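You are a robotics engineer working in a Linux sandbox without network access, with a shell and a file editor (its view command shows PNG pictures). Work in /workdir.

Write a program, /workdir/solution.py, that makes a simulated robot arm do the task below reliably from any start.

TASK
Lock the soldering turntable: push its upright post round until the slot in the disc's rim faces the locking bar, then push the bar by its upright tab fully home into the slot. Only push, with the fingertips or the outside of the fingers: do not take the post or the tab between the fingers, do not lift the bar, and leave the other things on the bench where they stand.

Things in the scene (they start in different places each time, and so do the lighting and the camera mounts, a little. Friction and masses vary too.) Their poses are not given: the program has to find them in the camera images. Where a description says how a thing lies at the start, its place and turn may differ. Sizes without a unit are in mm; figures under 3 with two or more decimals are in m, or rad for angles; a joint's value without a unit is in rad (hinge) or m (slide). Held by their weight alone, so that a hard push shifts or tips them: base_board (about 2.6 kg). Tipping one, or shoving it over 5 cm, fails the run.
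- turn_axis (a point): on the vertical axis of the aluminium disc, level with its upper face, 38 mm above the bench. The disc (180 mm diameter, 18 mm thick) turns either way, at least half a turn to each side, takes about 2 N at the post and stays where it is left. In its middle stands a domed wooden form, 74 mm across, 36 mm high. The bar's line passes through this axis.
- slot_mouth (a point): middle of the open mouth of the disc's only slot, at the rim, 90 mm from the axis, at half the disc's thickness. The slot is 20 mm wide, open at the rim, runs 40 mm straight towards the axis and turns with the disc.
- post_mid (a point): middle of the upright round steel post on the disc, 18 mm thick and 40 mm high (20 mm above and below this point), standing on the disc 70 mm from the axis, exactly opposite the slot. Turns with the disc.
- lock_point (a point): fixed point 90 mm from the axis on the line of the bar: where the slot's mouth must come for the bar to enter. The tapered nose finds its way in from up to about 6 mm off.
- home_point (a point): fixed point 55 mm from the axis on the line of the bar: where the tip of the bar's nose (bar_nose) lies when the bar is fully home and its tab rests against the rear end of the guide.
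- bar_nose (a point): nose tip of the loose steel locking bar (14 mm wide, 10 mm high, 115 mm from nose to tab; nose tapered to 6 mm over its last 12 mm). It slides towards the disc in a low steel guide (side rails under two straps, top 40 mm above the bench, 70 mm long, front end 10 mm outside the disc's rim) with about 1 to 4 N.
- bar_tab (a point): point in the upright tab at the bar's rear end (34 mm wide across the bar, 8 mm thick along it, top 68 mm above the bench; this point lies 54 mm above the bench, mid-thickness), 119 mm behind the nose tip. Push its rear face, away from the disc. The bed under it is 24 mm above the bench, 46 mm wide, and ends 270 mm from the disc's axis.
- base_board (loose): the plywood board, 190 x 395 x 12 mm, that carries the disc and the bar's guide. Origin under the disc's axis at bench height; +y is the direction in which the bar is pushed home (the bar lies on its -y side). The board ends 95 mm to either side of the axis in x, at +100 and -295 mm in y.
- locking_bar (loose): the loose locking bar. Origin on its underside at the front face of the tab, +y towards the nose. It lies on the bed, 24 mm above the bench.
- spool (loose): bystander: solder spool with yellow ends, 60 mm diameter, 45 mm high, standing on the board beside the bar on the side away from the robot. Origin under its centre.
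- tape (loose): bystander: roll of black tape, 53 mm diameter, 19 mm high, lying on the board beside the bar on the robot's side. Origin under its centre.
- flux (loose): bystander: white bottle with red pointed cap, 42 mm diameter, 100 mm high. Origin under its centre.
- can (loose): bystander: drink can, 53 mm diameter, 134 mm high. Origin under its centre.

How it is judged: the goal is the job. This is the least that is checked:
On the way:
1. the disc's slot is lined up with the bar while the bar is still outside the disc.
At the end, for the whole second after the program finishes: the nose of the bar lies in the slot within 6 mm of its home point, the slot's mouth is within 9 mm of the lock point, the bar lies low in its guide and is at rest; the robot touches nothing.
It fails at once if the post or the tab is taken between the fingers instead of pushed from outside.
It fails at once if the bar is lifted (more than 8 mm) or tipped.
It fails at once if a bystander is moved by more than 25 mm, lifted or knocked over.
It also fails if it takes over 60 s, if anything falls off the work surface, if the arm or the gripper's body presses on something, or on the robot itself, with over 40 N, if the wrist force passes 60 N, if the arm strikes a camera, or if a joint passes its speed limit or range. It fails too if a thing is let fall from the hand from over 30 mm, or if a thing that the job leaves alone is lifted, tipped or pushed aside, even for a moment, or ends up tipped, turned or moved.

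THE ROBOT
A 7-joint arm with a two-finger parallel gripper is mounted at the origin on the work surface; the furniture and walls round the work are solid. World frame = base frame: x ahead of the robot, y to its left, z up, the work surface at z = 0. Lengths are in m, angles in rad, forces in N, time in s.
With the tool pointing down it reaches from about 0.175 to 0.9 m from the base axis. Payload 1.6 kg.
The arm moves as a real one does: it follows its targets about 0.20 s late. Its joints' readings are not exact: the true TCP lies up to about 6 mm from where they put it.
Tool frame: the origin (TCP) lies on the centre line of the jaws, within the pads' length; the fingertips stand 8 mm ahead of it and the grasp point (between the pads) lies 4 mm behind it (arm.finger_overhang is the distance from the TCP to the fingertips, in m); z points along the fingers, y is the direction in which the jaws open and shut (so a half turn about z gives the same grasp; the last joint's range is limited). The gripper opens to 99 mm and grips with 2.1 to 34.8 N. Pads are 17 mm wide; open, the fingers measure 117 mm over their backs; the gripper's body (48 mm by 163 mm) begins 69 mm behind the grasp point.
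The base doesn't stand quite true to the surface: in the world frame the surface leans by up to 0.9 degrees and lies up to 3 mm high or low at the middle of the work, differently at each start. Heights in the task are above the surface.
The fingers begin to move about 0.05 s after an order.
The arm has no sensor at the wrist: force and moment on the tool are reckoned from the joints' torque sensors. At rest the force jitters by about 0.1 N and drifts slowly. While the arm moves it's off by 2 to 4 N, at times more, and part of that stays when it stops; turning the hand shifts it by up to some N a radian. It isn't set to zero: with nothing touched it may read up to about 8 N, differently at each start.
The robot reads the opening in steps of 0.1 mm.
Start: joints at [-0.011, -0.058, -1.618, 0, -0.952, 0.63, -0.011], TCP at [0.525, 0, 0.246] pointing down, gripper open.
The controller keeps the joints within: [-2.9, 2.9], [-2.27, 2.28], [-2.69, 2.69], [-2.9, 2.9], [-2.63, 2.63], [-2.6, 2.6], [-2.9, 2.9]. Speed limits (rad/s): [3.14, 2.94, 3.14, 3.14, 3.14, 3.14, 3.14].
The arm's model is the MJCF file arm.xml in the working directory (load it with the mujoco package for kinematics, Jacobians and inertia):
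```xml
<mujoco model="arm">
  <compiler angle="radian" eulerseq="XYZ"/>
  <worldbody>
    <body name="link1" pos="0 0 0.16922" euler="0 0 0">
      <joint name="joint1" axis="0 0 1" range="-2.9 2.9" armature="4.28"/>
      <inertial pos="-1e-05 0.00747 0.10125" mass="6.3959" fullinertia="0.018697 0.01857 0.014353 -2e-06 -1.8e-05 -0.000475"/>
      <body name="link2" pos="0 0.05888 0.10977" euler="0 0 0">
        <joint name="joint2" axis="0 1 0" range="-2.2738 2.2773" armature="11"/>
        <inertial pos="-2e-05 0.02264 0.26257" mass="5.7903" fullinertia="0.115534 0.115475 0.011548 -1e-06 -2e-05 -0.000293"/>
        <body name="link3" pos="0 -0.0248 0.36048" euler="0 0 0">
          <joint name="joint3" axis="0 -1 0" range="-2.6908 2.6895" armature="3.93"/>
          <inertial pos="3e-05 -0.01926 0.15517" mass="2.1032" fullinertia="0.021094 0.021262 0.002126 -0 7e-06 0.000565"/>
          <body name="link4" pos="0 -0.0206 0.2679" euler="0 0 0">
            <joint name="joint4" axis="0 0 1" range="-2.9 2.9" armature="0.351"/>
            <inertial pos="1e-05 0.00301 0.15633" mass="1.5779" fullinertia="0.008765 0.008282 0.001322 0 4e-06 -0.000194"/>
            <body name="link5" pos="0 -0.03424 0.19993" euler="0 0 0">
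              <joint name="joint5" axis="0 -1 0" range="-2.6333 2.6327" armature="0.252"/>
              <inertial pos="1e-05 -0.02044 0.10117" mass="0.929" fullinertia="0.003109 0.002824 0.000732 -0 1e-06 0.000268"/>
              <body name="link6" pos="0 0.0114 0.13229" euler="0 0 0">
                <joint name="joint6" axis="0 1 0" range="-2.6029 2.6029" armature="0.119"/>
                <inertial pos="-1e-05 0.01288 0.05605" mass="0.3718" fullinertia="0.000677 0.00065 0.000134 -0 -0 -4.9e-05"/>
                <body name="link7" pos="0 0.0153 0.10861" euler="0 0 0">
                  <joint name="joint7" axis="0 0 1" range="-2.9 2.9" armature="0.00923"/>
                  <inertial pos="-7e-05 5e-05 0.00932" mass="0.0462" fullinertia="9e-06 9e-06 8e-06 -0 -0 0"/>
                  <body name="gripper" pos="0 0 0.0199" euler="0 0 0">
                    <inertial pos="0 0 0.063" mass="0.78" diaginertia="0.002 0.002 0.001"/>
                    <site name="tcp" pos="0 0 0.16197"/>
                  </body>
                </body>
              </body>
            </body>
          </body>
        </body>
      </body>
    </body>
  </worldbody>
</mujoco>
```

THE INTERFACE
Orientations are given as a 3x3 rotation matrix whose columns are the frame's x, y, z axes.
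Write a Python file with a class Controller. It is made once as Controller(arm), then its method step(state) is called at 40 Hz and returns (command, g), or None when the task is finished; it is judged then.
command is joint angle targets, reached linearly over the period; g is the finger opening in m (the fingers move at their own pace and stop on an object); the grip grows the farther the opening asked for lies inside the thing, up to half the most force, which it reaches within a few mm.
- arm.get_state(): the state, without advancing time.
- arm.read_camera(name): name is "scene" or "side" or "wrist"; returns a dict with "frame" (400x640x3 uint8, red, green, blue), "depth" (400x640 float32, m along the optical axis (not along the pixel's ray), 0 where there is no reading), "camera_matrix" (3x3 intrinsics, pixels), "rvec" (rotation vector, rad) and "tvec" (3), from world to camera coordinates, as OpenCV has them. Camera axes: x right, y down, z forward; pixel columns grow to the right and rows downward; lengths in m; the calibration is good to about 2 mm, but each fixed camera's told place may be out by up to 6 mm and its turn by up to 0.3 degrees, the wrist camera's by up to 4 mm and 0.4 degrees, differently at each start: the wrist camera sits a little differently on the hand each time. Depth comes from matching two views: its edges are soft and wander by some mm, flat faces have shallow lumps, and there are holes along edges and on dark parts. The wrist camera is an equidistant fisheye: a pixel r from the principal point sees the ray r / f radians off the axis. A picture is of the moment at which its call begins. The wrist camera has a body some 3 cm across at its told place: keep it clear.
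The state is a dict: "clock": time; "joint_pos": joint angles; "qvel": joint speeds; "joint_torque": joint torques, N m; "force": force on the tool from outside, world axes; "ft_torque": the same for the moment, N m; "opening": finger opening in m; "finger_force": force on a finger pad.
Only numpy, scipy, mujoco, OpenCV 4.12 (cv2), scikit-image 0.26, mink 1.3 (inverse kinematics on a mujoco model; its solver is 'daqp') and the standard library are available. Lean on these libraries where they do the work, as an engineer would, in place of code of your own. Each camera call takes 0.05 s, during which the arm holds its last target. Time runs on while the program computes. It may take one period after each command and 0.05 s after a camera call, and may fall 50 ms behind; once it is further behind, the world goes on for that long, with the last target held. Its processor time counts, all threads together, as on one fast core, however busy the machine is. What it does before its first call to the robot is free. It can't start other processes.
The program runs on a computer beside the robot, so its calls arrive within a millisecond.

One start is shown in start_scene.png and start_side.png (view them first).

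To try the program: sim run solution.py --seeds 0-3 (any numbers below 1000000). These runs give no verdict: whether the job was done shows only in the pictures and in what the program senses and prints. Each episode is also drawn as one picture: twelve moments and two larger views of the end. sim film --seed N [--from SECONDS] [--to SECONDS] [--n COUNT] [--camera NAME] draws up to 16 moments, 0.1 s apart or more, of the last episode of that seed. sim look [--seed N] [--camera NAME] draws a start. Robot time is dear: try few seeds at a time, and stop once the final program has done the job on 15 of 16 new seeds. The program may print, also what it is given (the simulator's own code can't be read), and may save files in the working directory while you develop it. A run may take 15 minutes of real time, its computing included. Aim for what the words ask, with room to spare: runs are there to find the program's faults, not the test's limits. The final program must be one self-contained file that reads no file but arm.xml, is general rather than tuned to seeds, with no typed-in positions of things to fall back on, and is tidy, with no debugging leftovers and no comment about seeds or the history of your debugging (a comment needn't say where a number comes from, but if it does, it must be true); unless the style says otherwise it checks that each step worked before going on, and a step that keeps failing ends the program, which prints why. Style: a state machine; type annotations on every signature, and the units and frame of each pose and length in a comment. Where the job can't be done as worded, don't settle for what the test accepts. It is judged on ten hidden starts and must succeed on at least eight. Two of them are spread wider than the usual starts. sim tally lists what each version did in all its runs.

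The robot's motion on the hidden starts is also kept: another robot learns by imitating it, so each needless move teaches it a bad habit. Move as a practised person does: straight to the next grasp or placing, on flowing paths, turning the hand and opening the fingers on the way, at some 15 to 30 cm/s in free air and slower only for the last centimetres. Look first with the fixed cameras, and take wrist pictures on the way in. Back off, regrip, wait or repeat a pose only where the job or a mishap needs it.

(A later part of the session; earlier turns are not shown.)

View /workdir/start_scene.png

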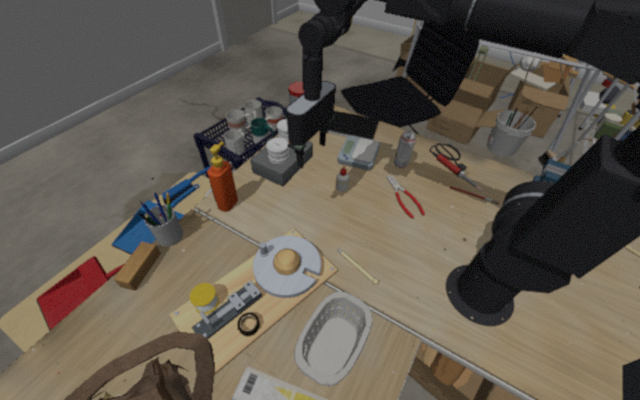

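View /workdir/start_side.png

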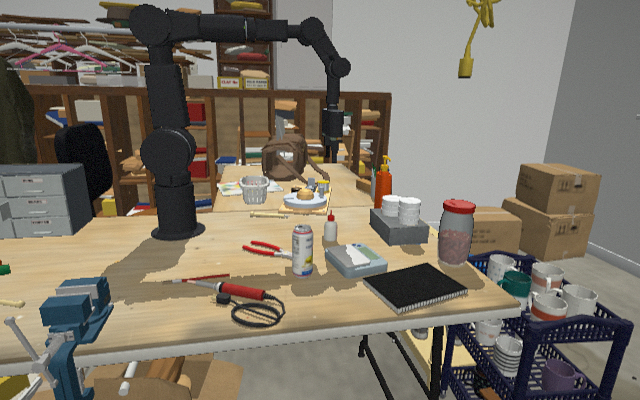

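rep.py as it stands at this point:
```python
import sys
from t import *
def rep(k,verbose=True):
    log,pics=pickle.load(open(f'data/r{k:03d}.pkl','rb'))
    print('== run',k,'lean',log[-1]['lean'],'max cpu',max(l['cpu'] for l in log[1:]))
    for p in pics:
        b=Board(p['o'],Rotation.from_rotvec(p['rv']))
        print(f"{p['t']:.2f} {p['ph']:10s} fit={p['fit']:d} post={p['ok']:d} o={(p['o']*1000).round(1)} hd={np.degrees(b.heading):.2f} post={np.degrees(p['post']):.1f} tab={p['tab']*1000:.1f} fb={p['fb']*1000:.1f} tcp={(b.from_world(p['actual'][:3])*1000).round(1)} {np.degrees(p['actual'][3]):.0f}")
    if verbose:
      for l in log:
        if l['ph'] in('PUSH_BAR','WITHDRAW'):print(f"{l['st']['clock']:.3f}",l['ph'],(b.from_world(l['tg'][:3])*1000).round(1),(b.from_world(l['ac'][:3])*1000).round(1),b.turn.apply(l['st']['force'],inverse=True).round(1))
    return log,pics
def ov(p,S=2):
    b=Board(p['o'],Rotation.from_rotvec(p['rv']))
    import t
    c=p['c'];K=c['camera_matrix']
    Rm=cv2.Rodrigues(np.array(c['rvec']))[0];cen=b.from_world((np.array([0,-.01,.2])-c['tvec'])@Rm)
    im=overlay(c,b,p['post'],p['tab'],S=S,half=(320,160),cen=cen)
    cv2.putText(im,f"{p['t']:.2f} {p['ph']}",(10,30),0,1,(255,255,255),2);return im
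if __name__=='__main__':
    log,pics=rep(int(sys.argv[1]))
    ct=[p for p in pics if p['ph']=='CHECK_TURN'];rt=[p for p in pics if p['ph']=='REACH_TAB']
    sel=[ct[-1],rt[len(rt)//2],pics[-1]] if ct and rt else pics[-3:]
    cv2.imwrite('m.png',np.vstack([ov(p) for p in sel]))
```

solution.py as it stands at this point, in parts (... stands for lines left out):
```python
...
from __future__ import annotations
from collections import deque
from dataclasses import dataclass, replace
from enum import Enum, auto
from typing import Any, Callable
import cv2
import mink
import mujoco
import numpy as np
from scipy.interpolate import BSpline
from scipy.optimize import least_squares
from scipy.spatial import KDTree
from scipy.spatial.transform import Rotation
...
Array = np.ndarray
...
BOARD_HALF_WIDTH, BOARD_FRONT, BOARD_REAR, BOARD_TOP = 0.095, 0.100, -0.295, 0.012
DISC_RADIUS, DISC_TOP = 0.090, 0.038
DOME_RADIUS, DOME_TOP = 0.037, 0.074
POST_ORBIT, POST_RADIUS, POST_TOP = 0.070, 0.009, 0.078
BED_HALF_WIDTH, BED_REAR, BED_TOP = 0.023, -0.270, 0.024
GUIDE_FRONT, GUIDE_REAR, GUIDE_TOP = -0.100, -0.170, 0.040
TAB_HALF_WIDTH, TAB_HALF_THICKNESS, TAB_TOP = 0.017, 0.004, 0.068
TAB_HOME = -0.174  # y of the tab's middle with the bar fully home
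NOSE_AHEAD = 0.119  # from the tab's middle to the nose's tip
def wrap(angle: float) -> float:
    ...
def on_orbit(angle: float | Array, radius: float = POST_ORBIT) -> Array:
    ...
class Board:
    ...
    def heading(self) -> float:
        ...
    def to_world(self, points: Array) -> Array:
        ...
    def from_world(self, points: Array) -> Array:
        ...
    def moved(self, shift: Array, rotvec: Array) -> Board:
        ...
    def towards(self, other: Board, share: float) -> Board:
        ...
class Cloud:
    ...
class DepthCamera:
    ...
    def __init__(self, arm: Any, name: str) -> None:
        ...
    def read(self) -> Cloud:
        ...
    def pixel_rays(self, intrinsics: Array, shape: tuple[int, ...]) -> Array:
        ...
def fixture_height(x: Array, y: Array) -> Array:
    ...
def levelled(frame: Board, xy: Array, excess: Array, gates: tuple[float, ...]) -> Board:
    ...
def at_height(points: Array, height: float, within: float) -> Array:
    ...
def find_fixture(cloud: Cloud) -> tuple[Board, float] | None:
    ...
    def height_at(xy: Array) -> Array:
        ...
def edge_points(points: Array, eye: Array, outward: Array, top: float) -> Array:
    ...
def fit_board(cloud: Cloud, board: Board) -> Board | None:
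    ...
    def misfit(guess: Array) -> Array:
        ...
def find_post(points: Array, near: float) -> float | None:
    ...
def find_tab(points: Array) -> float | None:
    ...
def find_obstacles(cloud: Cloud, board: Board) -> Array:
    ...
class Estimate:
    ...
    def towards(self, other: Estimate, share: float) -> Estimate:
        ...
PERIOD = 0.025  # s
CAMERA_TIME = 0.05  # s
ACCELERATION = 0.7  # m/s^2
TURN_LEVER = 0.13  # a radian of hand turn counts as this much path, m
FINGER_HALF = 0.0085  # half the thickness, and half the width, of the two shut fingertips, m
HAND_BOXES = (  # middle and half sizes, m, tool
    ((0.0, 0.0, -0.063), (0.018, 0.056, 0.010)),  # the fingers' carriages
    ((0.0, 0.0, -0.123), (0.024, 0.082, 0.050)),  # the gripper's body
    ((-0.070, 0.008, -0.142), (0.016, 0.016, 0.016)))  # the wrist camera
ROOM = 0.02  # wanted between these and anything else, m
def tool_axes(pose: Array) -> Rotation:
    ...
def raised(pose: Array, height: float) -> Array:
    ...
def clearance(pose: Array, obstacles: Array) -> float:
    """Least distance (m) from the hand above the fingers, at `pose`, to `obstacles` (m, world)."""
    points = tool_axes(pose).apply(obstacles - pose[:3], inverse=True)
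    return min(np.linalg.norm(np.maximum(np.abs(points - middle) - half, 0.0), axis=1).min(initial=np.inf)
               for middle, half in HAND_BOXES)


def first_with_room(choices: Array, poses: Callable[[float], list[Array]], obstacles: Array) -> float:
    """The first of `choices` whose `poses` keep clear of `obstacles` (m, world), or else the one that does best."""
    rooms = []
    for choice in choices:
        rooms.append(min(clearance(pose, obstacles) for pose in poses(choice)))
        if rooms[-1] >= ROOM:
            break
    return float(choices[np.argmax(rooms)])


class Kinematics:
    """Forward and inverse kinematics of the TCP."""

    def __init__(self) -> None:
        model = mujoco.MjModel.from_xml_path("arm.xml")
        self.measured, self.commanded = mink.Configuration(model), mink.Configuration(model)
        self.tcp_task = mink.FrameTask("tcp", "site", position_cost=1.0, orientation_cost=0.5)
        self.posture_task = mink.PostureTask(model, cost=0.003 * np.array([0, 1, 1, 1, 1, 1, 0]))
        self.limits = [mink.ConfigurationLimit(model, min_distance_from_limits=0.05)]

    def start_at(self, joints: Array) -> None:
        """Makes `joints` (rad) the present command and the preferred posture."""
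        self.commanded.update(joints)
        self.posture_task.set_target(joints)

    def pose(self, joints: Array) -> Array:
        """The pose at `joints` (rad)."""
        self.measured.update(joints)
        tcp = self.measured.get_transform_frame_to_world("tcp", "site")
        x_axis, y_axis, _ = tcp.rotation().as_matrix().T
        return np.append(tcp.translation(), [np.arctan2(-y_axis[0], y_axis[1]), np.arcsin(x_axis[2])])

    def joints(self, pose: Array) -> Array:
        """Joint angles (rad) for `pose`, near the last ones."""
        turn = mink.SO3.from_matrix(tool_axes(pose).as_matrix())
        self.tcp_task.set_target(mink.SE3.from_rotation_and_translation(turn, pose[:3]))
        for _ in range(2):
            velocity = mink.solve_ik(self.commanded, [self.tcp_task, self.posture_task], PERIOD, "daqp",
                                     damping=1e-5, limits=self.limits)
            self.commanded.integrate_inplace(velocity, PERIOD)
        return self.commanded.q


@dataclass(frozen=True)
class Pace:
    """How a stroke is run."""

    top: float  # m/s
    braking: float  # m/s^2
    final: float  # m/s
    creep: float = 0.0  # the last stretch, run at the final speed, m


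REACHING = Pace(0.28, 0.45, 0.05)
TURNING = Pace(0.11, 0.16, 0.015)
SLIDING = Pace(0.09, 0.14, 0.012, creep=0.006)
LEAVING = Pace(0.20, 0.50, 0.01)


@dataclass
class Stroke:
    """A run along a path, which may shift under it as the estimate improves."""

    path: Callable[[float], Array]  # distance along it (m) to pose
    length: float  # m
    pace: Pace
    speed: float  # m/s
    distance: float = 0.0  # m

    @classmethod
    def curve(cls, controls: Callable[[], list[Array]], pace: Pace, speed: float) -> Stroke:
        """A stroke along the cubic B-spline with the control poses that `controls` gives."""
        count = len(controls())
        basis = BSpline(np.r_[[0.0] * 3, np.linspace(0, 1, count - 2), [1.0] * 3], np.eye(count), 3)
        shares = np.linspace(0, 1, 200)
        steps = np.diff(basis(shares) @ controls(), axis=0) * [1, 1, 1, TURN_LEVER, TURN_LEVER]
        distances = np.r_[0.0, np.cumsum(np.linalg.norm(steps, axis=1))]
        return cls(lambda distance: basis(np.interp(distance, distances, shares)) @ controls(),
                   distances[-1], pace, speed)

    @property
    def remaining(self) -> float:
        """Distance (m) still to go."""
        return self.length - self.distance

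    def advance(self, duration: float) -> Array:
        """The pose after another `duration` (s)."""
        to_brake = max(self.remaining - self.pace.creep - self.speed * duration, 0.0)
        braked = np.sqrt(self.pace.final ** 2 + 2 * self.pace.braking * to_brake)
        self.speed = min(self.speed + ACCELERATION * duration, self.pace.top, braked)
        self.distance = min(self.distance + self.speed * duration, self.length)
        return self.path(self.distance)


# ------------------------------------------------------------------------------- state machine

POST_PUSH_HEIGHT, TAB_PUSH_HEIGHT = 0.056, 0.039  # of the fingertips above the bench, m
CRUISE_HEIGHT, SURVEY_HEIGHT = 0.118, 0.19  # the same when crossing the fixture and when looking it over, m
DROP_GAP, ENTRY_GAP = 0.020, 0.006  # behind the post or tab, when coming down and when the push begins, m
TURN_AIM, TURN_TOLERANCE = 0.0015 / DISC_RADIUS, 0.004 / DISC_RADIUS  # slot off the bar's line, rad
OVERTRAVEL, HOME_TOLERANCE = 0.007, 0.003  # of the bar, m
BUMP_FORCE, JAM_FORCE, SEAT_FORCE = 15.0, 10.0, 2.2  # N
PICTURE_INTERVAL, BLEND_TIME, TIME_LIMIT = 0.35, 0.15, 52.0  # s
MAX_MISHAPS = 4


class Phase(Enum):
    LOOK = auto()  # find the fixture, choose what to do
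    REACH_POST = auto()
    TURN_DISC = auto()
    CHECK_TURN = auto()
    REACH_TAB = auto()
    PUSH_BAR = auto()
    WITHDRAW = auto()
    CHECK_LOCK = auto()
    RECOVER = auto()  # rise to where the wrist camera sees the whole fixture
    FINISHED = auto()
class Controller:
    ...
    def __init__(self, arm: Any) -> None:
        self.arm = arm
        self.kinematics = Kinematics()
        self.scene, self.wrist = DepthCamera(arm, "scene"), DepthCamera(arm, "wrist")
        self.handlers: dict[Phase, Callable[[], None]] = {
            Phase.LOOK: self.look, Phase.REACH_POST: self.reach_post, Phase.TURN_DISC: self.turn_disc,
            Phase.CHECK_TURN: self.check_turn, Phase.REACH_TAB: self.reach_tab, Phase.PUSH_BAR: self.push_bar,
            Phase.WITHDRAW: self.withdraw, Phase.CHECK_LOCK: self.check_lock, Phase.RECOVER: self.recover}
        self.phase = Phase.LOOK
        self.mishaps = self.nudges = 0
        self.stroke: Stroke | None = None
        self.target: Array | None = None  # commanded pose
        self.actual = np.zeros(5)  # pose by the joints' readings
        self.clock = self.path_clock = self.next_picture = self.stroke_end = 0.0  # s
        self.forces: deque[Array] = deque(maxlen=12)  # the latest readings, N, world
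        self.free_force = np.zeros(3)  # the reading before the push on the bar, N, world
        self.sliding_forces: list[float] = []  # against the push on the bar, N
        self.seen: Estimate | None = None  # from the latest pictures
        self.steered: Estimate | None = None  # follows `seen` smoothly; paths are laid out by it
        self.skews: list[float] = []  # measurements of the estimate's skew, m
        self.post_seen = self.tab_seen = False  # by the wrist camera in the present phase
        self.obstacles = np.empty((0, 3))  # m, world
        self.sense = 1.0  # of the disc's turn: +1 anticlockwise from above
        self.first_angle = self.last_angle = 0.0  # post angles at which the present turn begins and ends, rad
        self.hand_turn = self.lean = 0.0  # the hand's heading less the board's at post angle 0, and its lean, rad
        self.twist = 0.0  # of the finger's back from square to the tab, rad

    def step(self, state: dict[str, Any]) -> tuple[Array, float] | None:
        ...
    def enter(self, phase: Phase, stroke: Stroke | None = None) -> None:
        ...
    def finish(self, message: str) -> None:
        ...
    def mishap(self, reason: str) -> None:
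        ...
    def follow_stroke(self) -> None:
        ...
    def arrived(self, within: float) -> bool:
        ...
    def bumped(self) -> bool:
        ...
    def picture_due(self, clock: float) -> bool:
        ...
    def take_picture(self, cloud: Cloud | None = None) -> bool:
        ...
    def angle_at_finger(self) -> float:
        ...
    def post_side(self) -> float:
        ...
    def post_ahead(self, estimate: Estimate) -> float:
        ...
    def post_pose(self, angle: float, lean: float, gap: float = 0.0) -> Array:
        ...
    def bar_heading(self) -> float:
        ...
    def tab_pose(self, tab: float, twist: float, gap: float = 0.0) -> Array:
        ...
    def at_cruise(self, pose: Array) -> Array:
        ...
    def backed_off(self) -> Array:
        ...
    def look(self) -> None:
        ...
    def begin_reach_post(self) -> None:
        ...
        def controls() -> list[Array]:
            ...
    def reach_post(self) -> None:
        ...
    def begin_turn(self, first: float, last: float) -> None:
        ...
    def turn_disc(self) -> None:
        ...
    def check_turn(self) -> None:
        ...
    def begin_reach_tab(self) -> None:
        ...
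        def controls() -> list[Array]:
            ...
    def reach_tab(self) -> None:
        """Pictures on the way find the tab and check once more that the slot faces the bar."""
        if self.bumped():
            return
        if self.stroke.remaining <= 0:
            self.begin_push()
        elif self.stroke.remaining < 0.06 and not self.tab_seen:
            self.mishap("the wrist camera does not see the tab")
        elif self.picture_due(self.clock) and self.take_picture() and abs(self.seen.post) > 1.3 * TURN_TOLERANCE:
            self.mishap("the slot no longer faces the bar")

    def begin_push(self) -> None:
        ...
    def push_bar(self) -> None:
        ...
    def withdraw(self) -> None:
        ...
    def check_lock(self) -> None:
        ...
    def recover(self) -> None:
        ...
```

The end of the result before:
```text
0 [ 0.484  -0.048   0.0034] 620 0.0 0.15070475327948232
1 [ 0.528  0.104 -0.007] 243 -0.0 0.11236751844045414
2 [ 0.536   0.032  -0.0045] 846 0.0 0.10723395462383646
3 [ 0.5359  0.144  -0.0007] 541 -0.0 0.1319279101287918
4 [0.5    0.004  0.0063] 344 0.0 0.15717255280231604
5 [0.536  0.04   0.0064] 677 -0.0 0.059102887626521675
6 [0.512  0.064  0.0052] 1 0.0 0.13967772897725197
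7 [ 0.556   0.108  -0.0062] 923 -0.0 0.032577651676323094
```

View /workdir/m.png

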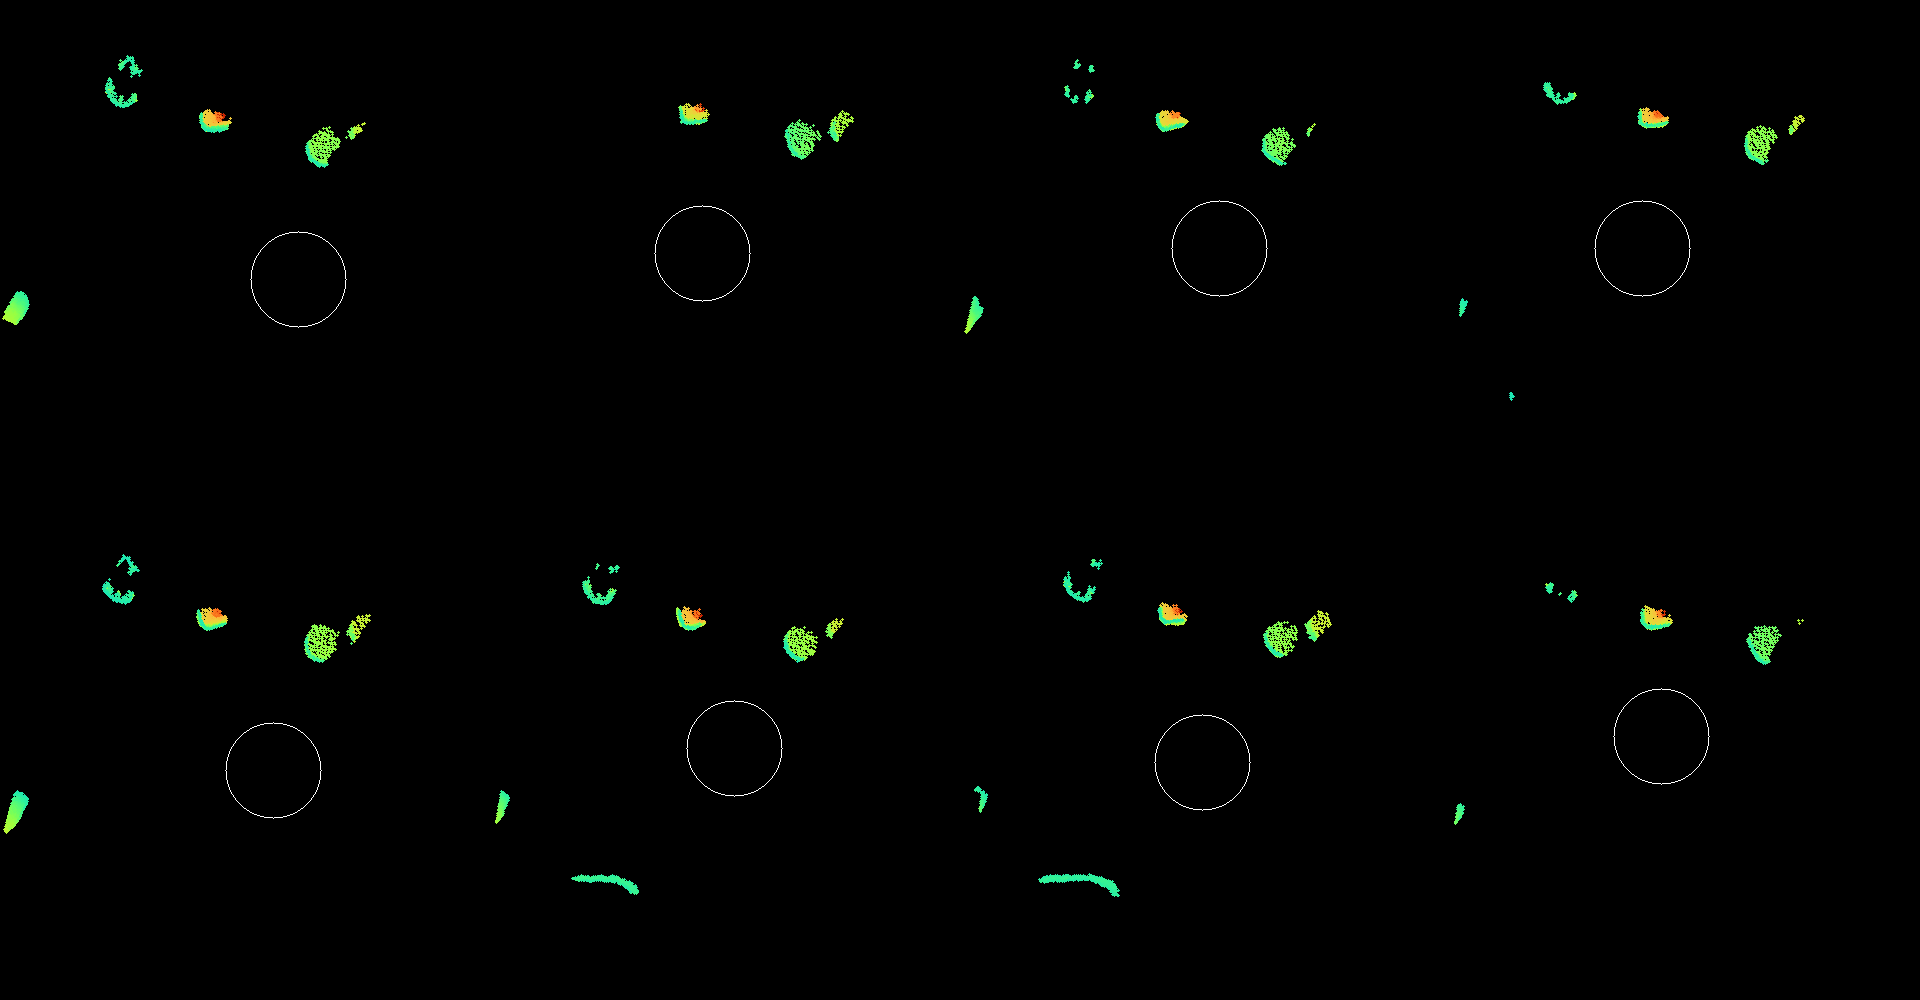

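```bash
cd /workdir; python - <<'E'
s=open('solution.py').read()
def R(a,b):
    global s
    assert s.count(a)==1,(s.count(a),a)
    s=s.replace(a,b)
R('''    """Least distance (m) from the hand above the fingers, at `pose`, to `obstacles` (m, world)."""''',
'''    """Least distance (m) from the hand above the fingers, at `pose`, to `obstacles` (m, world); negative inside."""''')
R('''    return min(np.linalg.norm(np.maximum(np.abs(points - middle) - half, 0.0), axis=1).min(initial=np.inf)
               for middle, half in HAND_BOXES)
''','''    beyond = np.concatenate([np.abs(points - middle) - half for middle, half in HAND_BOXES])
    distances = np.linalg.norm(np.maximum(beyond, 0.0), axis=1) + np.minimum(beyond.max(axis=1), 0.0)
    return float(distances.min(initial=np.inf))
''')
R("abs(self.seen.post) > 1.3 * TURN_TOLERANCE","abs(self.seen.post) > NOSE_CAPTURE")
R("OVERTRAVEL, HOME","NOSE_CAPTURE = 0.006 / DISC_RADIUS  # the most that the bar's nose can put right, rad\nOVERTRAVEL, HOME")
open('solution.py','w').write(s)
d=s+open('devtail.py').read()
open('fa.py','w').write(d+"\ndef first_with_room(c,p,o): return float(c[-1] if len(c)==6 else c[3])\n")
open('fb.py','w').write(d+'''
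_b=Controller.begin_turn
def bt(s,f,l):
    if s.mishaps==0:l+=s.sense*.14
    _b(s,f,l)
Controller.begin_turn=bt
''')
open('fc.py','w').write(d+'''
_b=Controller.begin_turn
def bt(s,f,l):
    global TURN_AIM,TURN_TOLERANCE,NOSE_CAPTURE
    if s.mishaps==0:l-=s.sense*.25;TURN_AIM=TURN_TOLERANCE=NOSE_CAPTURE=1
    _b(s,f,l)
Controller.begin_turn=bt
_m=Controller.mishap
def mm(s,r):
    global TURN_AIM,TURN_TOLERANCE,NOSE_CAPTURE
    TURN_AIM,TURN_TOLERANCE,NOSE_CAPTURE=.0015/.09,.004/.09,.006/.09
    _m(s,r)
Controller.mishap=mm
''')
E
sim run fa.py --seeds 7-7; sim run fa.py --seeds 4-4; sim run fb.py --seeds 6-6; sim run fc.py --seeds 5-5;python - <<'E'
from rep import *
ims=[]
for k in (8,9,10,11):
    log,pics=rep(k,False);ct=[p for p in pics if p['ph']=='CHECK_TURN']
    ims.append(np.hstack([ov(ct[-1]),ov(pics[-1])]))
cv2.imwrite('m.png',cv2.resize(np.vstack(ims),None,fx=.7,fy=.7,interpolation=cv2.INTER_AREA))
E
```

View /workdir/m.png

```text
seed 7: ran (26.85 s)
  peaks (forces smoothed over 0.04 s; joint_speed as a share of its limit): {'wrist_N': 6.52, 'joint_speed': 0.7}
  printed:
    REACH_TAB: the wrist camera does not see the tab.
    CHECK_LOCK: the tab is out of sight.
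    CHECK_LOCK: the tab is out of sight.
    CHECK_LOCK: the tab is out of sight.
    CHECK_LOCK: the tab is out of sight.
    Failed: the same job keeps going wrong, for the reasons above.
    log 8
seed 7 drawn, picture: /workdir/pics/film_18_7.png
1 run
seed 4: ran (12.25 s)
  peaks (forces smoothed over 0.04 s; joint_speed as a share of its limit): {'wrist_N': 5.79, 'joint_speed': 0.53}
  printed:
    REACH_TAB: the wrist camera does not see the tab.
    Locked: the tab is seen 2.0 mm from home.
    log 9
seed 4 drawn, picture: /workdir/pics/film_19_4.png
1 run
seed 6: ran (12.82 s)
  peaks (forces smoothed over 0.04 s; joint_speed as a share of its limit): {'wrist_N': 5.97, 'joint_speed': 0.56}
  printed:
    CHECK_TURN: the slot is 12.2 mm off the bar's line.
    Locked: the tab is seen 1.5 mm from home.
    log 10
seed 6 drawn, picture: /workdir/pics/film_20_6.png
1 run
seed 5: ran (14.77 s, 0.07 s of it while the program computed)
  peaks (forces smoothed over 0.04 s; joint_speed as a share of its limit): {'wrist_N': 12.12, 'joint_speed': 0.43}
  printed:
    PUSH_BAR: the bar jammed.
    Locked: the tab is seen 0.1 mm from home.
    log 11
seed 5 drawn, picture: /workdir/pics/film_21_5.png
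1 run
== run 8 lean (-0.35, 0.8) max cpu 0.06500385399999997
0.00 LOOK       fit=1 post=1 o=[553.  110.6   6.2] hd=-103.01 post=126.2 tab=-241.6 fb=0.0 tcp=[  1.3 113.2 240.1] 0
0.35 REACH_POST fit=1 post=1 o=[553.2 110.6   6.2] hd=-102.85 post=126.3 tab=-241.3 fb=0.0 tcp=[  0.5 109.9 238.3] 1
0.70 REACH_POST fit=1 post=1 o=[553.9 110.1   6.5] hd=-103.02 post=126.6 tab=-242.4 fb=0.0 tcp=[ -8.6  59.3 214.5] 8
1.05 REACH_POST fit=1 post=1 o=[555.4 110.2   7. ] hd=-102.96 post=127.8 tab=-241.6 fb=0.0 tcp=[-21.2 -18.2 172. ] 21
1.40 REACH_POST fit=1 post=1 o=[556.6 110.7   7.4] hd=-102.86 post=128.1 tab=-240.8 fb=0.0 tcp=[-27.9 -66.5 106.4] 29
1.75 TURN_DISC  fit=1 post=1 o=[556.4 111.1   7.3] hd=-103.02 post=127.9 tab=-240.5 fb=0.0 tcp=[-39.5 -64.   66.1] 29
2.10 TURN_DISC  fit=1 post=1 o=[556.5 111.6   7.5] hd=-102.90 post=108.8 tab=-240.8 fb=0.0 tcp=[-63.8 -39.2  64.6] 6
2.45 TURN_DISC  fit=1 post=1 o=[556.  112.2   7.6] hd=-102.94 post=78.5 tab=-240.8 fb=0.9 tcp=[-75.8  -1.7  64.6] -25
2.80 TURN_DISC  fit=1 post=1 o=[556.1 112.9   7.4] hd=-103.18 post=48.7 tab=-240.8 fb=0.8 tcp=[-66.8  37.1  64.8] -57
3.15 TURN_DISC  fit=1 post=1 o=[556.4 113.3   7.7] hd=-102.78 post=19.8 tab=-240.8 fb=1.0 tcp=[-40.7  64.6  64.9] -85
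3.70 CHECK_TURN fit=1 post=1 o=[556.9 113.1   7.7] hd=-103.15 post=0.9 tab=-240.8 fb=1.0 tcp=[-17.9  73.9  64.8] -103
4.05 REACH_TAB  fit=1 post=1 o=[556.9 112.8   7.7] hd=-103.26 post=0.6 tab=-240.8 fb=1.0 tcp=[-19.   73.8  69.8] -103
4.40 REACH_TAB  fit=1 post=1 o=[557.  112.8   6.9] hd=-102.89 post=1.3 tab=-240.8 fb=1.0 tcp=[-24.5  23.9 109.5] -97
4.75 REACH_TAB  fit=1 post=1 o=[558.1 113.7   6.1] hd=-102.98 post=1.3 tab=-240.8 fb=1.0 tcp=[-16.7 -64.2 125.3] -86
5.10 REACH_TAB  fit=1 post=0 o=[559.4 114.4   5.8] hd=-102.83 post=1.3 tab=-240.8 fb=1.0 tcp=[  -8.9 -156.3  126.2] -74
7.25 LOOK       fit=1 post=1 o=[556.9 112.5   6.7] hd=-102.93 post=1.6 tab=-241.7 fb=1.0 tcp=[ -1.8 -82.9 192.5] -13
7.60 REACH_TAB  fit=1 post=1 o=[556.7 112.4   6.6] hd=-102.97 post=1.9 tab=-241.0 fb=1.0 tcp=[ -1.3 -84.9 193.1] -12
7.95 REACH_TAB  fit=1 post=1 o=[557.6 112.8   6.9] hd=-102.95 post=1.1 tab=-241.7 fb=1.0 tcp=[  -1.1 -141.7  175.5] 2
8.30 REACH_TAB  fit=1 post=0 o=[559.3 112.7   7.2] hd=-102.74 post=1.1 tab=-243.5 fb=1.0 tcp=[  -0.1 -221.8  141. ] 20
8.65 REACH_TAB  fit=0 post=0 o=[559.3 112.7   7.2] hd=-102.74 post=1.1 tab=-243.5 fb=1.0 tcp=[   0.4 -274.3   82.1] 32
11.03 CHECK_LOCK fit=0 post=0 o=[559.3 112.7   7.2] hd=-102.74 post=1.1 tab=-243.5 fb=1.0 tcp=[  -0.9 -197.2  102.4] 33
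12.57 LOOK       fit=1 post=1 o=[556.9 112.4   6.7] hd=-102.90 post=1.6 tab=-172.1 fb=1.0 tcp=[ -2.6 -83.6 192.2] -12
12.93 REACH_TAB  fit=1 post=1 o=[556.7 112.3   6.7] hd=-102.93 post=1.9 tab=-172.4 fb=1.0 tcp=[ -2.1 -84.5 193.4] -11
13.28 REACH_TAB  fit=1 post=1 o=[557.2 112.9   7. ] hd=-103.09 post=1.3 tab=-172.8 fb=1.0 tcp=[  -1.2 -131.5  169. ] 6
13.62 REACH_TAB  fit=1 post=0 o=[558.7 112.9   7.3] hd=-102.82 post=1.3 tab=-174.4 fb=1.0 tcp=[  -0.5 -193.3  117.2] 28
15.38 CHECK_LOCK fit=0 post=0 o=[558.7 112.9   7.3] hd=-102.82 post=1.3 tab=-174.4 fb=1.0 tcp=[  -0.8 -196.3  102.4] 33
16.93 LOOK       fit=1 post=1 o=[556.9 112.5   6.7] hd=-102.96 post=2.0 tab=-172.1 fb=1.0 tcp=[ -1.9 -83.8 192.3] -12
17.27 REACH_TAB  fit=1 post=1 o=[556.8 112.5   6.7] hd=-102.97 post=1.8 tab=-172.1 fb=1.0 tcp=[ -1.5 -84.4 193.4] -11
17.62 REACH_TAB  fit=1 post=1 o=[557.4 112.7   7. ] hd=-102.98 post=0.9 tab=-173.0 fb=1.0 tcp=[  -0.9 -131.8  169.1] 6
17.98 REACH_TAB  fit=1 post=0 o=[558.9 113.    7.4] hd=-102.80 post=0.9 tab=-174.5 fb=1.0 tcp=[  -0.4 -193.3  117.1] 28
19.70 CHECK_LOCK fit=0 post=0 o=[558.9 113.    7.4] hd=-102.80 post=0.9 tab=-174.5 fb=1.0 tcp=[  -0.8 -196.6  102.4] 33
21.25 LOOK       fit=1 post=1 o=[556.8 112.6   6.7] hd=-102.97 post=2.1 tab=-171.8 fb=1.0 tcp=[ -2.1 -83.9 192.4] -12
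21.60 REACH_TAB  fit=1 post=1 o=[556.9 112.6   6.7] hd=-102.91 post=1.7 tab=-172.2 fb=1.0 tcp=[ -1.7 -84.4 193.4] -11
21.95 REACH_TAB  fit=1 post=1 o=[557.5 112.9   6.9] hd=-102.96 post=1.1 tab=-172.8 fb=1.0 tcp=[  -1.1 -131.7  169. ] 6
22.30 REACH_TAB  fit=1 post=0 o=[558.7 113.    7.3] hd=-102.82 post=1.1 tab=-174.5 fb=1.0 tcp=[  -0.4 -193.5  117. ] 28
24.02 CHECK_LOCK fit=0 post=0 o=[558.7 113.    7.3] hd=-102.82 post=1.1 tab=-174.5 fb=1.0 tcp=[  -0.8 -196.6  102.4] 33
== run 9 lean (0.35, -0.8) max cpu 0.06341269399999994
0.00 LOOK       fit=1 post=1 o=[504.7   1.8   3. ] hd=-106.95 post=-152.9 tab=-221.0 fb=0.0 tcp=[-18.8  -2.3 242.9] 0
0.35 REACH_POST fit=1 post=1 o=[505.    2.1   3. ] hd=-106.97 post=-151.9 tab=-221.4 fb=0.0 tcp=[-17.9  -3.  241.6] -2
0.70 REACH_POST fit=1 post=1 o=[505.5   2.6   2.7] hd=-107.06 post=-152.4 tab=-220.9 fb=0.0 tcp=[-13.4 -23.2 218.6] -24
1.05 REACH_POST fit=1 post=1 o=[506.2   2.8   2.3] hd=-106.97 post=-152.4 tab=-220.5 fb=0.0 tcp=[ -7.2 -53.9 175.6] -58
1.40 REACH_POST fit=1 post=1 o=[506.5   2.9   2.2] hd=-107.02 post=-152.2 tab=-220.5 fb=0.0 tcp=[ -2.3 -74.3 114.1] -82
1.75 TURN_DISC  fit=1 post=1 o=[506.3   3.1   2.2] hd=-106.84 post=-152.3 tab=-220.5 fb=0.0 tcp=[  8.8 -75.3  66.8] -84
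2.10 TURN_DISC  fit=1 post=1 o=[506.    3.5   2.3] hd=-106.83 post=-137.1 tab=-220.5 fb=0.0 tcp=[ 37.  -66.2  65.3] -62
2.45 TURN_DISC  fit=1 post=1 o=[505.2   3.9   2.3] hd=-107.16 post=-104.6 tab=-220.2 fb=-0.4 tcp=[ 65.8 -36.1  64.3] -31
2.80 TURN_DISC  fit=1 post=1 o=[505.    4.1   2.4] hd=-107.20 post=-72.5 tab=-220.2 fb=-0.6 tcp=[75.1  4.2 63.8] 0
3.15 TURN_DISC  fit=1 post=1 o=[504.5   3.7   2.6] hd=-106.76 post=-41.8 tab=-220.2 fb=-0.8 tcp=[62.4 42.2 63.7] 32
3.50 TURN_DISC  fit=1 post=1 o=[504.3   3.1   2.8] hd=-107.04 post=-14.4 tab=-220.2 fb=-1.0 tcp=[36.  66.1 63.8] 59
3.92 CHECK_TURN fit=1 post=1 o=[504.3   2.9   2.9] hd=-106.82 post=-1.1 tab=-220.2 fb=-1.0 tcp=[19.5 73.9 64.1] 73
4.28 REACH_TAB  fit=1 post=1 o=[504.3   2.8   2.9] hd=-106.74 post=-1.6 tab=-220.2 fb=-1.0 tcp=[22.7 74.7 69.4] 73
4.62 REACH_TAB  fit=1 post=1 o=[504.8   3.1   3.1] hd=-107.04 post=1.1 tab=-220.2 fb=-1.0 tcp=[ 23.6  25.3 110.7] 67
4.97 REACH_TAB  fit=1 post=0 o=[506.3   3.6   3.1] hd=-107.09 post=1.1 tab=-220.2 fb=-1.0 tcp=[ 18.  -62.7 123.3] 55
5.33 REACH_TAB  fit=0 post=0 o=[506.3   3.6   3.1] hd=-107.09 post=1.1 tab=-220.2 fb=-1.0 tcp=[   9.2 -155.3  123.4] 42
7.25 LOOK       fit=1 post=1 o=[506.7   2.7   2.9] hd=-107.07 post=-0.8 tab=-221.4 fb=-1.0 tcp=[ -0.1 -83.8 191.7] -16
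7.60 REACH_TAB  fit=1 post=1 o=[506.7   2.8   2.9] hd=-107.05 post=-0.9 tab=-221.0 fb=-1.0 tcp=[  0.5 -85.  193.2] -18
7.95 REACH_TAB  fit=1 post=1 o=[507.7   3.6   2.6] hd=-107.12 post=-0.7 tab=-221.1 fb=-1.0 tcp=[   0.9 -139.2  174.3] -33
8.30 REACH_TAB  fit=1 post=1 o=[508.9   4.6   2. ] hd=-106.99 post=-0.5 tab=-221.0 fb=-1.0 tcp=[   0.3 -214.8  136.5] -52
8.65 REACH_TAB  fit=1 post=0 o=[509.3   4.8   1.6] hd=-107.07 post=-0.5 tab=-222.0 fb=-1.0 tcp=[   0.7 -254.    74.7] -62
10.90 CHECK_LOCK fit=1 post=0 o=[508.9   4.2   2. ] hd=-106.94 post=-0.5 tab=-172.0 fb=-1.0 tcp=[  -1.2 -197.1  101.8] -63
== run 10 lean (-0.0, -0.0) max cpu 0.061359704000000015
0.00 LOOK       fit=1 post=1 o=[508.1  59.    8.9] hd=-98.80 post=-51.2 tab=-224.7 fb=0.0 tcp=[-23.4  56.2 237.1] -0
0.35 REACH_POST fit=1 post=1 o=[508.3  59.3   8.9] hd=-98.85 post=-50.8 tab=-223.9 fb=0.0 tcp=[-21.1  55.3 234.4] 1
0.70 REACH_POST fit=1 post=1 o=[508.8  59.7   9. ] hd=-98.71 post=-51.5 tab=-224.8 fb=0.0 tcp=[ 18.8  36.9 199.6] 11
1.05 REACH_POST fit=1 post=1 o=[509.3  60.9   9. ] hd=-98.77 post=-51.7 tab=-223.4 fb=0.0 tcp=[ 66.   14.9 131.4] 23
1.40 TURN_DISC  fit=1 post=1 o=[509.5  61.2   8.8] hd=-98.66 post=-51.6 tab=-223.4 fb=0.0 tcp=[70.9 16.9 72. ] 25
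1.75 TURN_DISC  fit=1 post=1 o=[509.8  61.    8.6] hd=-98.60 post=-43.0 tab=-223.4 fb=0.0 tcp=[61.1 38.5 64.9] 39
2.10 TURN_DISC  fit=1 post=1 o=[510.1  60.5   8.3] hd=-98.79 post=-14.4 tab=-223.4 fb=-1.0 tcp=[35.3 62.8 64.5] 67
2.60 CHECK_TURN fit=1 post=1 o=[510.5  60.4   8.1] hd=-98.77 post=6.4 tab=-223.4 fb=-1.0 tcp=[10.3 71.6 64.1] 88
4.75 LOOK       fit=1 post=1 o=[510.6  61.7   8.7] hd=-98.65 post=7.4 tab=-223.1 fb=-1.0 tcp=[  0.1 -77.2 190.6] -7
5.10 REACH_POST fit=1 post=1 o=[510.4  61.7   8.7] hd=-98.66 post=7.6 tab=-223.1 fb=-1.0 tcp=[ -1.7 -75.6 189.2] -12
5.45 REACH_POST fit=1 post=1 o=[509.6  61.1   8.7] hd=-98.71 post=6.8 tab=-224.8 fb=-1.0 tcp=[-16.2 -35.9 178.7] -35
5.80 REACH_POST fit=1 post=1 o=[508.9  61.2   8.6] hd=-98.74 post=7.7 tab=-224.8 fb=-1.0 tcp=[-35.8  21.3 156.4] -67
6.15 REACH_POST fit=1 post=1 o=[508.6  60.7   8.4] hd=-98.72 post=7.3 tab=-224.8 fb=-1.0 tcp=[-45.7  54.1 100.8] -85
6.50 TURN_DISC  fit=1 post=1 o=[508.2  60.4   8.4] hd=-98.73 post=7.3 tab=-224.8 fb=-1.0 tcp=[-33.5  63.1  65.9] -88
7.08 CHECK_TURN fit=1 post=1 o=[508.1  60.8   8.5] hd=-98.81 post=0.6 tab=-224.8 fb=-1.0 tcp=[-19.8  70.2  65.1] -99
7.42 REACH_TAB  fit=1 post=1 o=[508.1  60.6   8.5] hd=-98.63 post=0.3 tab=-224.8 fb=-1.0 tcp=[-19.8  70.2  68.7] -99
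7.78 REACH_TAB  fit=1 post=1 o=[508.8  61.2   8.5] hd=-98.60 post=1.2 tab=-224.8 fb=-1.0 tcp=[-25.9  26.4 107.9] -87
8.12 REACH_TAB  fit=1 post=1 o=[510.   62.4   8.4] hd=-98.73 post=1.3 tab=-224.8 fb=-1.0 tcp=[-16.9 -52.7 122.5] -65
8.47 REACH_TAB  fit=1 post=1 o=[511.1  63.5   8.1] hd=-98.64 post=1.3 tab=-223.0 fb=-1.0 tcp=[  -8.9 -134.8  124.2] -42
8.82 REACH_TAB  fit=1 post=1 o=[512.3  64.1   7.8] hd=-98.82 post=1.4 tab=-224.7 fb=-1.0 tcp=[  -1.2 -216.8  115.4] -19
9.18 REACH_TAB  fit=1 post=0 o=[513.4  65.2   7.9] hd=-98.74 post=1.4 tab=-225.3 fb=-1.0 tcp=[   1.9 -252.4   66.5] -9
11.47 CHECK_LOCK fit=1 post=1 o=[512.6  63.8   8.2] hd=-98.69 post=0.9 tab=-172.5 fb=-1.0 tcp=[  -0.9 -194.   102. ] -9
== run 11 lean (-0.0, -0.0) max cpu 0.076434699
0.00 LOOK       fit=1 post=1 o=[537.6  33.2  -1.8] hd=-101.52 post=61.9 tab=-232.8 fb=0.0 tcp=[  5.3  33.1 248.1] 0
0.35 REACH_POST fit=1 post=1 o=[537.6  33.   -1.7] hd=-101.57 post=62.5 tab=-232.9 fb=0.0 tcp=[  3.3  32.1 246.1] -1
0.70 REACH_POST fit=1 post=1 o=[537.3  32.8  -1.7] hd=-101.50 post=62.2 tab=-232.5 fb=0.0 tcp=[-28.   17.1 208.6] -15
1.05 REACH_POST fit=1 post=1 o=[536.9  32.4  -1.5] hd=-101.43 post=63.0 tab=-232.5 fb=0.0 tcp=[-67.2  -1.4 134.4] -31
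1.43 TURN_DISC  fit=1 post=1 o=[536.9  32.3  -1.2] hd=-101.57 post=62.8 tab=-232.5 fb=0.0 tcp=[-70.9   1.7  71.6] -34
1.77 TURN_DISC  fit=1 post=1 o=[536.3  32.   -1.4] hd=-101.46 post=54.4 tab=-232.5 fb=0.0 tcp=[-68.5  24.8  65.1] -48
2.12 TURN_DISC  fit=1 post=1 o=[534.7  32.5  -1.2] hd=-101.50 post=29.4 tab=-232.5 fb=0.0 tcp=[-52.   52.1  65.4] -73
2.73 CHECK_TURN fit=1 post=1 o=[534.2  32.5  -1.1] hd=-101.64 post=15.7 tab=-232.5 fb=-2.1 tcp=[-38.1  62.8  65.1] -88
3.08 REACH_TAB  fit=1 post=1 o=[534.2  32.1  -1. ] hd=-101.71 post=15.6 tab=-232.5 fb=-2.1 tcp=[-38.1  61.7  68.8] -88
3.42 REACH_TAB  fit=1 post=1 o=[535.1  32.6  -1.3] hd=-101.40 post=16.7 tab=-232.5 fb=-2.1 tcp=[-41.2  14.6 108.6] -77
3.77 REACH_TAB  fit=1 post=1 o=[536.5  33.   -1.3] hd=-101.59 post=16.9 tab=-232.5 fb=-2.1 tcp=[-27.5 -68.1 123.2] -58
4.12 REACH_TAB  fit=1 post=1 o=[538.1  34.   -1.2] hd=-101.62 post=16.9 tab=-231.7 fb=-2.1 tcp=[ -14.1 -153.1  124. ] -38
4.47 REACH_TAB  fit=1 post=0 o=[539.3  34.6  -1.2] hd=-101.65 post=16.9 tab=-233.4 fb=-2.1 tcp=[  -2.7 -237.2  111.8] -18
7.03 LOOK       fit=1 post=1 o=[536.1  22.2  -1.5] hd=-101.57 post=16.6 tab=-208.0 fb=-2.1 tcp=[ -1.4 -95.5 189.7] -12
7.38 REACH_POST fit=1 post=1 o=[535.9  21.8  -1.4] hd=-101.54 post=16.7 tab=-208.2 fb=-2.1 tcp=[ -3.3 -88.1 188.8] -14
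7.72 REACH_POST fit=1 post=1 o=[534.5  21.2  -1.5] hd=-101.55 post=16.9 tab=-207.5 fb=-2.1 tcp=[-21.4 -44.8 177.9] -36
8.07 REACH_POST fit=1 post=1 o=[532.9  20.7  -1.7] hd=-101.66 post=17.3 tab=-207.5 fb=-2.1 tcp=[-46.2  14.9 152.8] -65
8.43 REACH_POST fit=1 post=1 o=[532.   20.7  -1.5] hd=-101.52 post=16.9 tab=-207.5 fb=-2.1 tcp=[-55.5  45.8  92.6] -79
8.78 TURN_DISC  fit=1 post=1 o=[531.9  20.7  -1.3] hd=-101.62 post=16.7 tab=-207.5 fb=-2.1 tcp=[-43.5  58.   65.2] -83
9.47 CHECK_TURN fit=1 post=1 o=[531.   20.9  -1.1] hd=-101.68 post=1.5 tab=-207.5 fb=-2.1 tcp=[-21.8  69.8  65. ] -102
9.82 REACH_TAB  fit=1 post=1 o=[531.   21.   -1.1] hd=-101.43 post=1.2 tab=-207.5 fb=-2.1 tcp=[-21.7  70.   68.8] -102
10.18 REACH_TAB  fit=1 post=1 o=[532.   21.1  -1.3] hd=-101.72 post=3.0 tab=-207.5 fb=-2.1 tcp=[-27.4  26.6 108.3] -89
10.53 REACH_TAB  fit=1 post=1 o=[533.6  21.3  -1.3] hd=-101.52 post=2.7 tab=-207.5 fb=-2.1 tcp=[-17.9 -51.8 122.9] -67
10.88 REACH_TAB  fit=1 post=1 o=[535.3  22.1  -1.3] hd=-101.48 post=3.0 tab=-206.7 fb=-2.1 tcp=[  -9.  -132.4  123.7] -43
11.22 REACH_TAB  fit=1 post=1 o=[536.9  22.8  -1.3] hd=-101.50 post=2.3 tab=-208.7 fb=-2.1 tcp=[  -1.4 -212.1  111.8] -20
13.35 CHECK_LOCK fit=1 post=1 o=[536.9  23.4  -0.9] hd=-101.49 post=2.4 tab=-173.9 fb=-2.1 tcp=[  -0.7 -196.3  102.2] -12
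```

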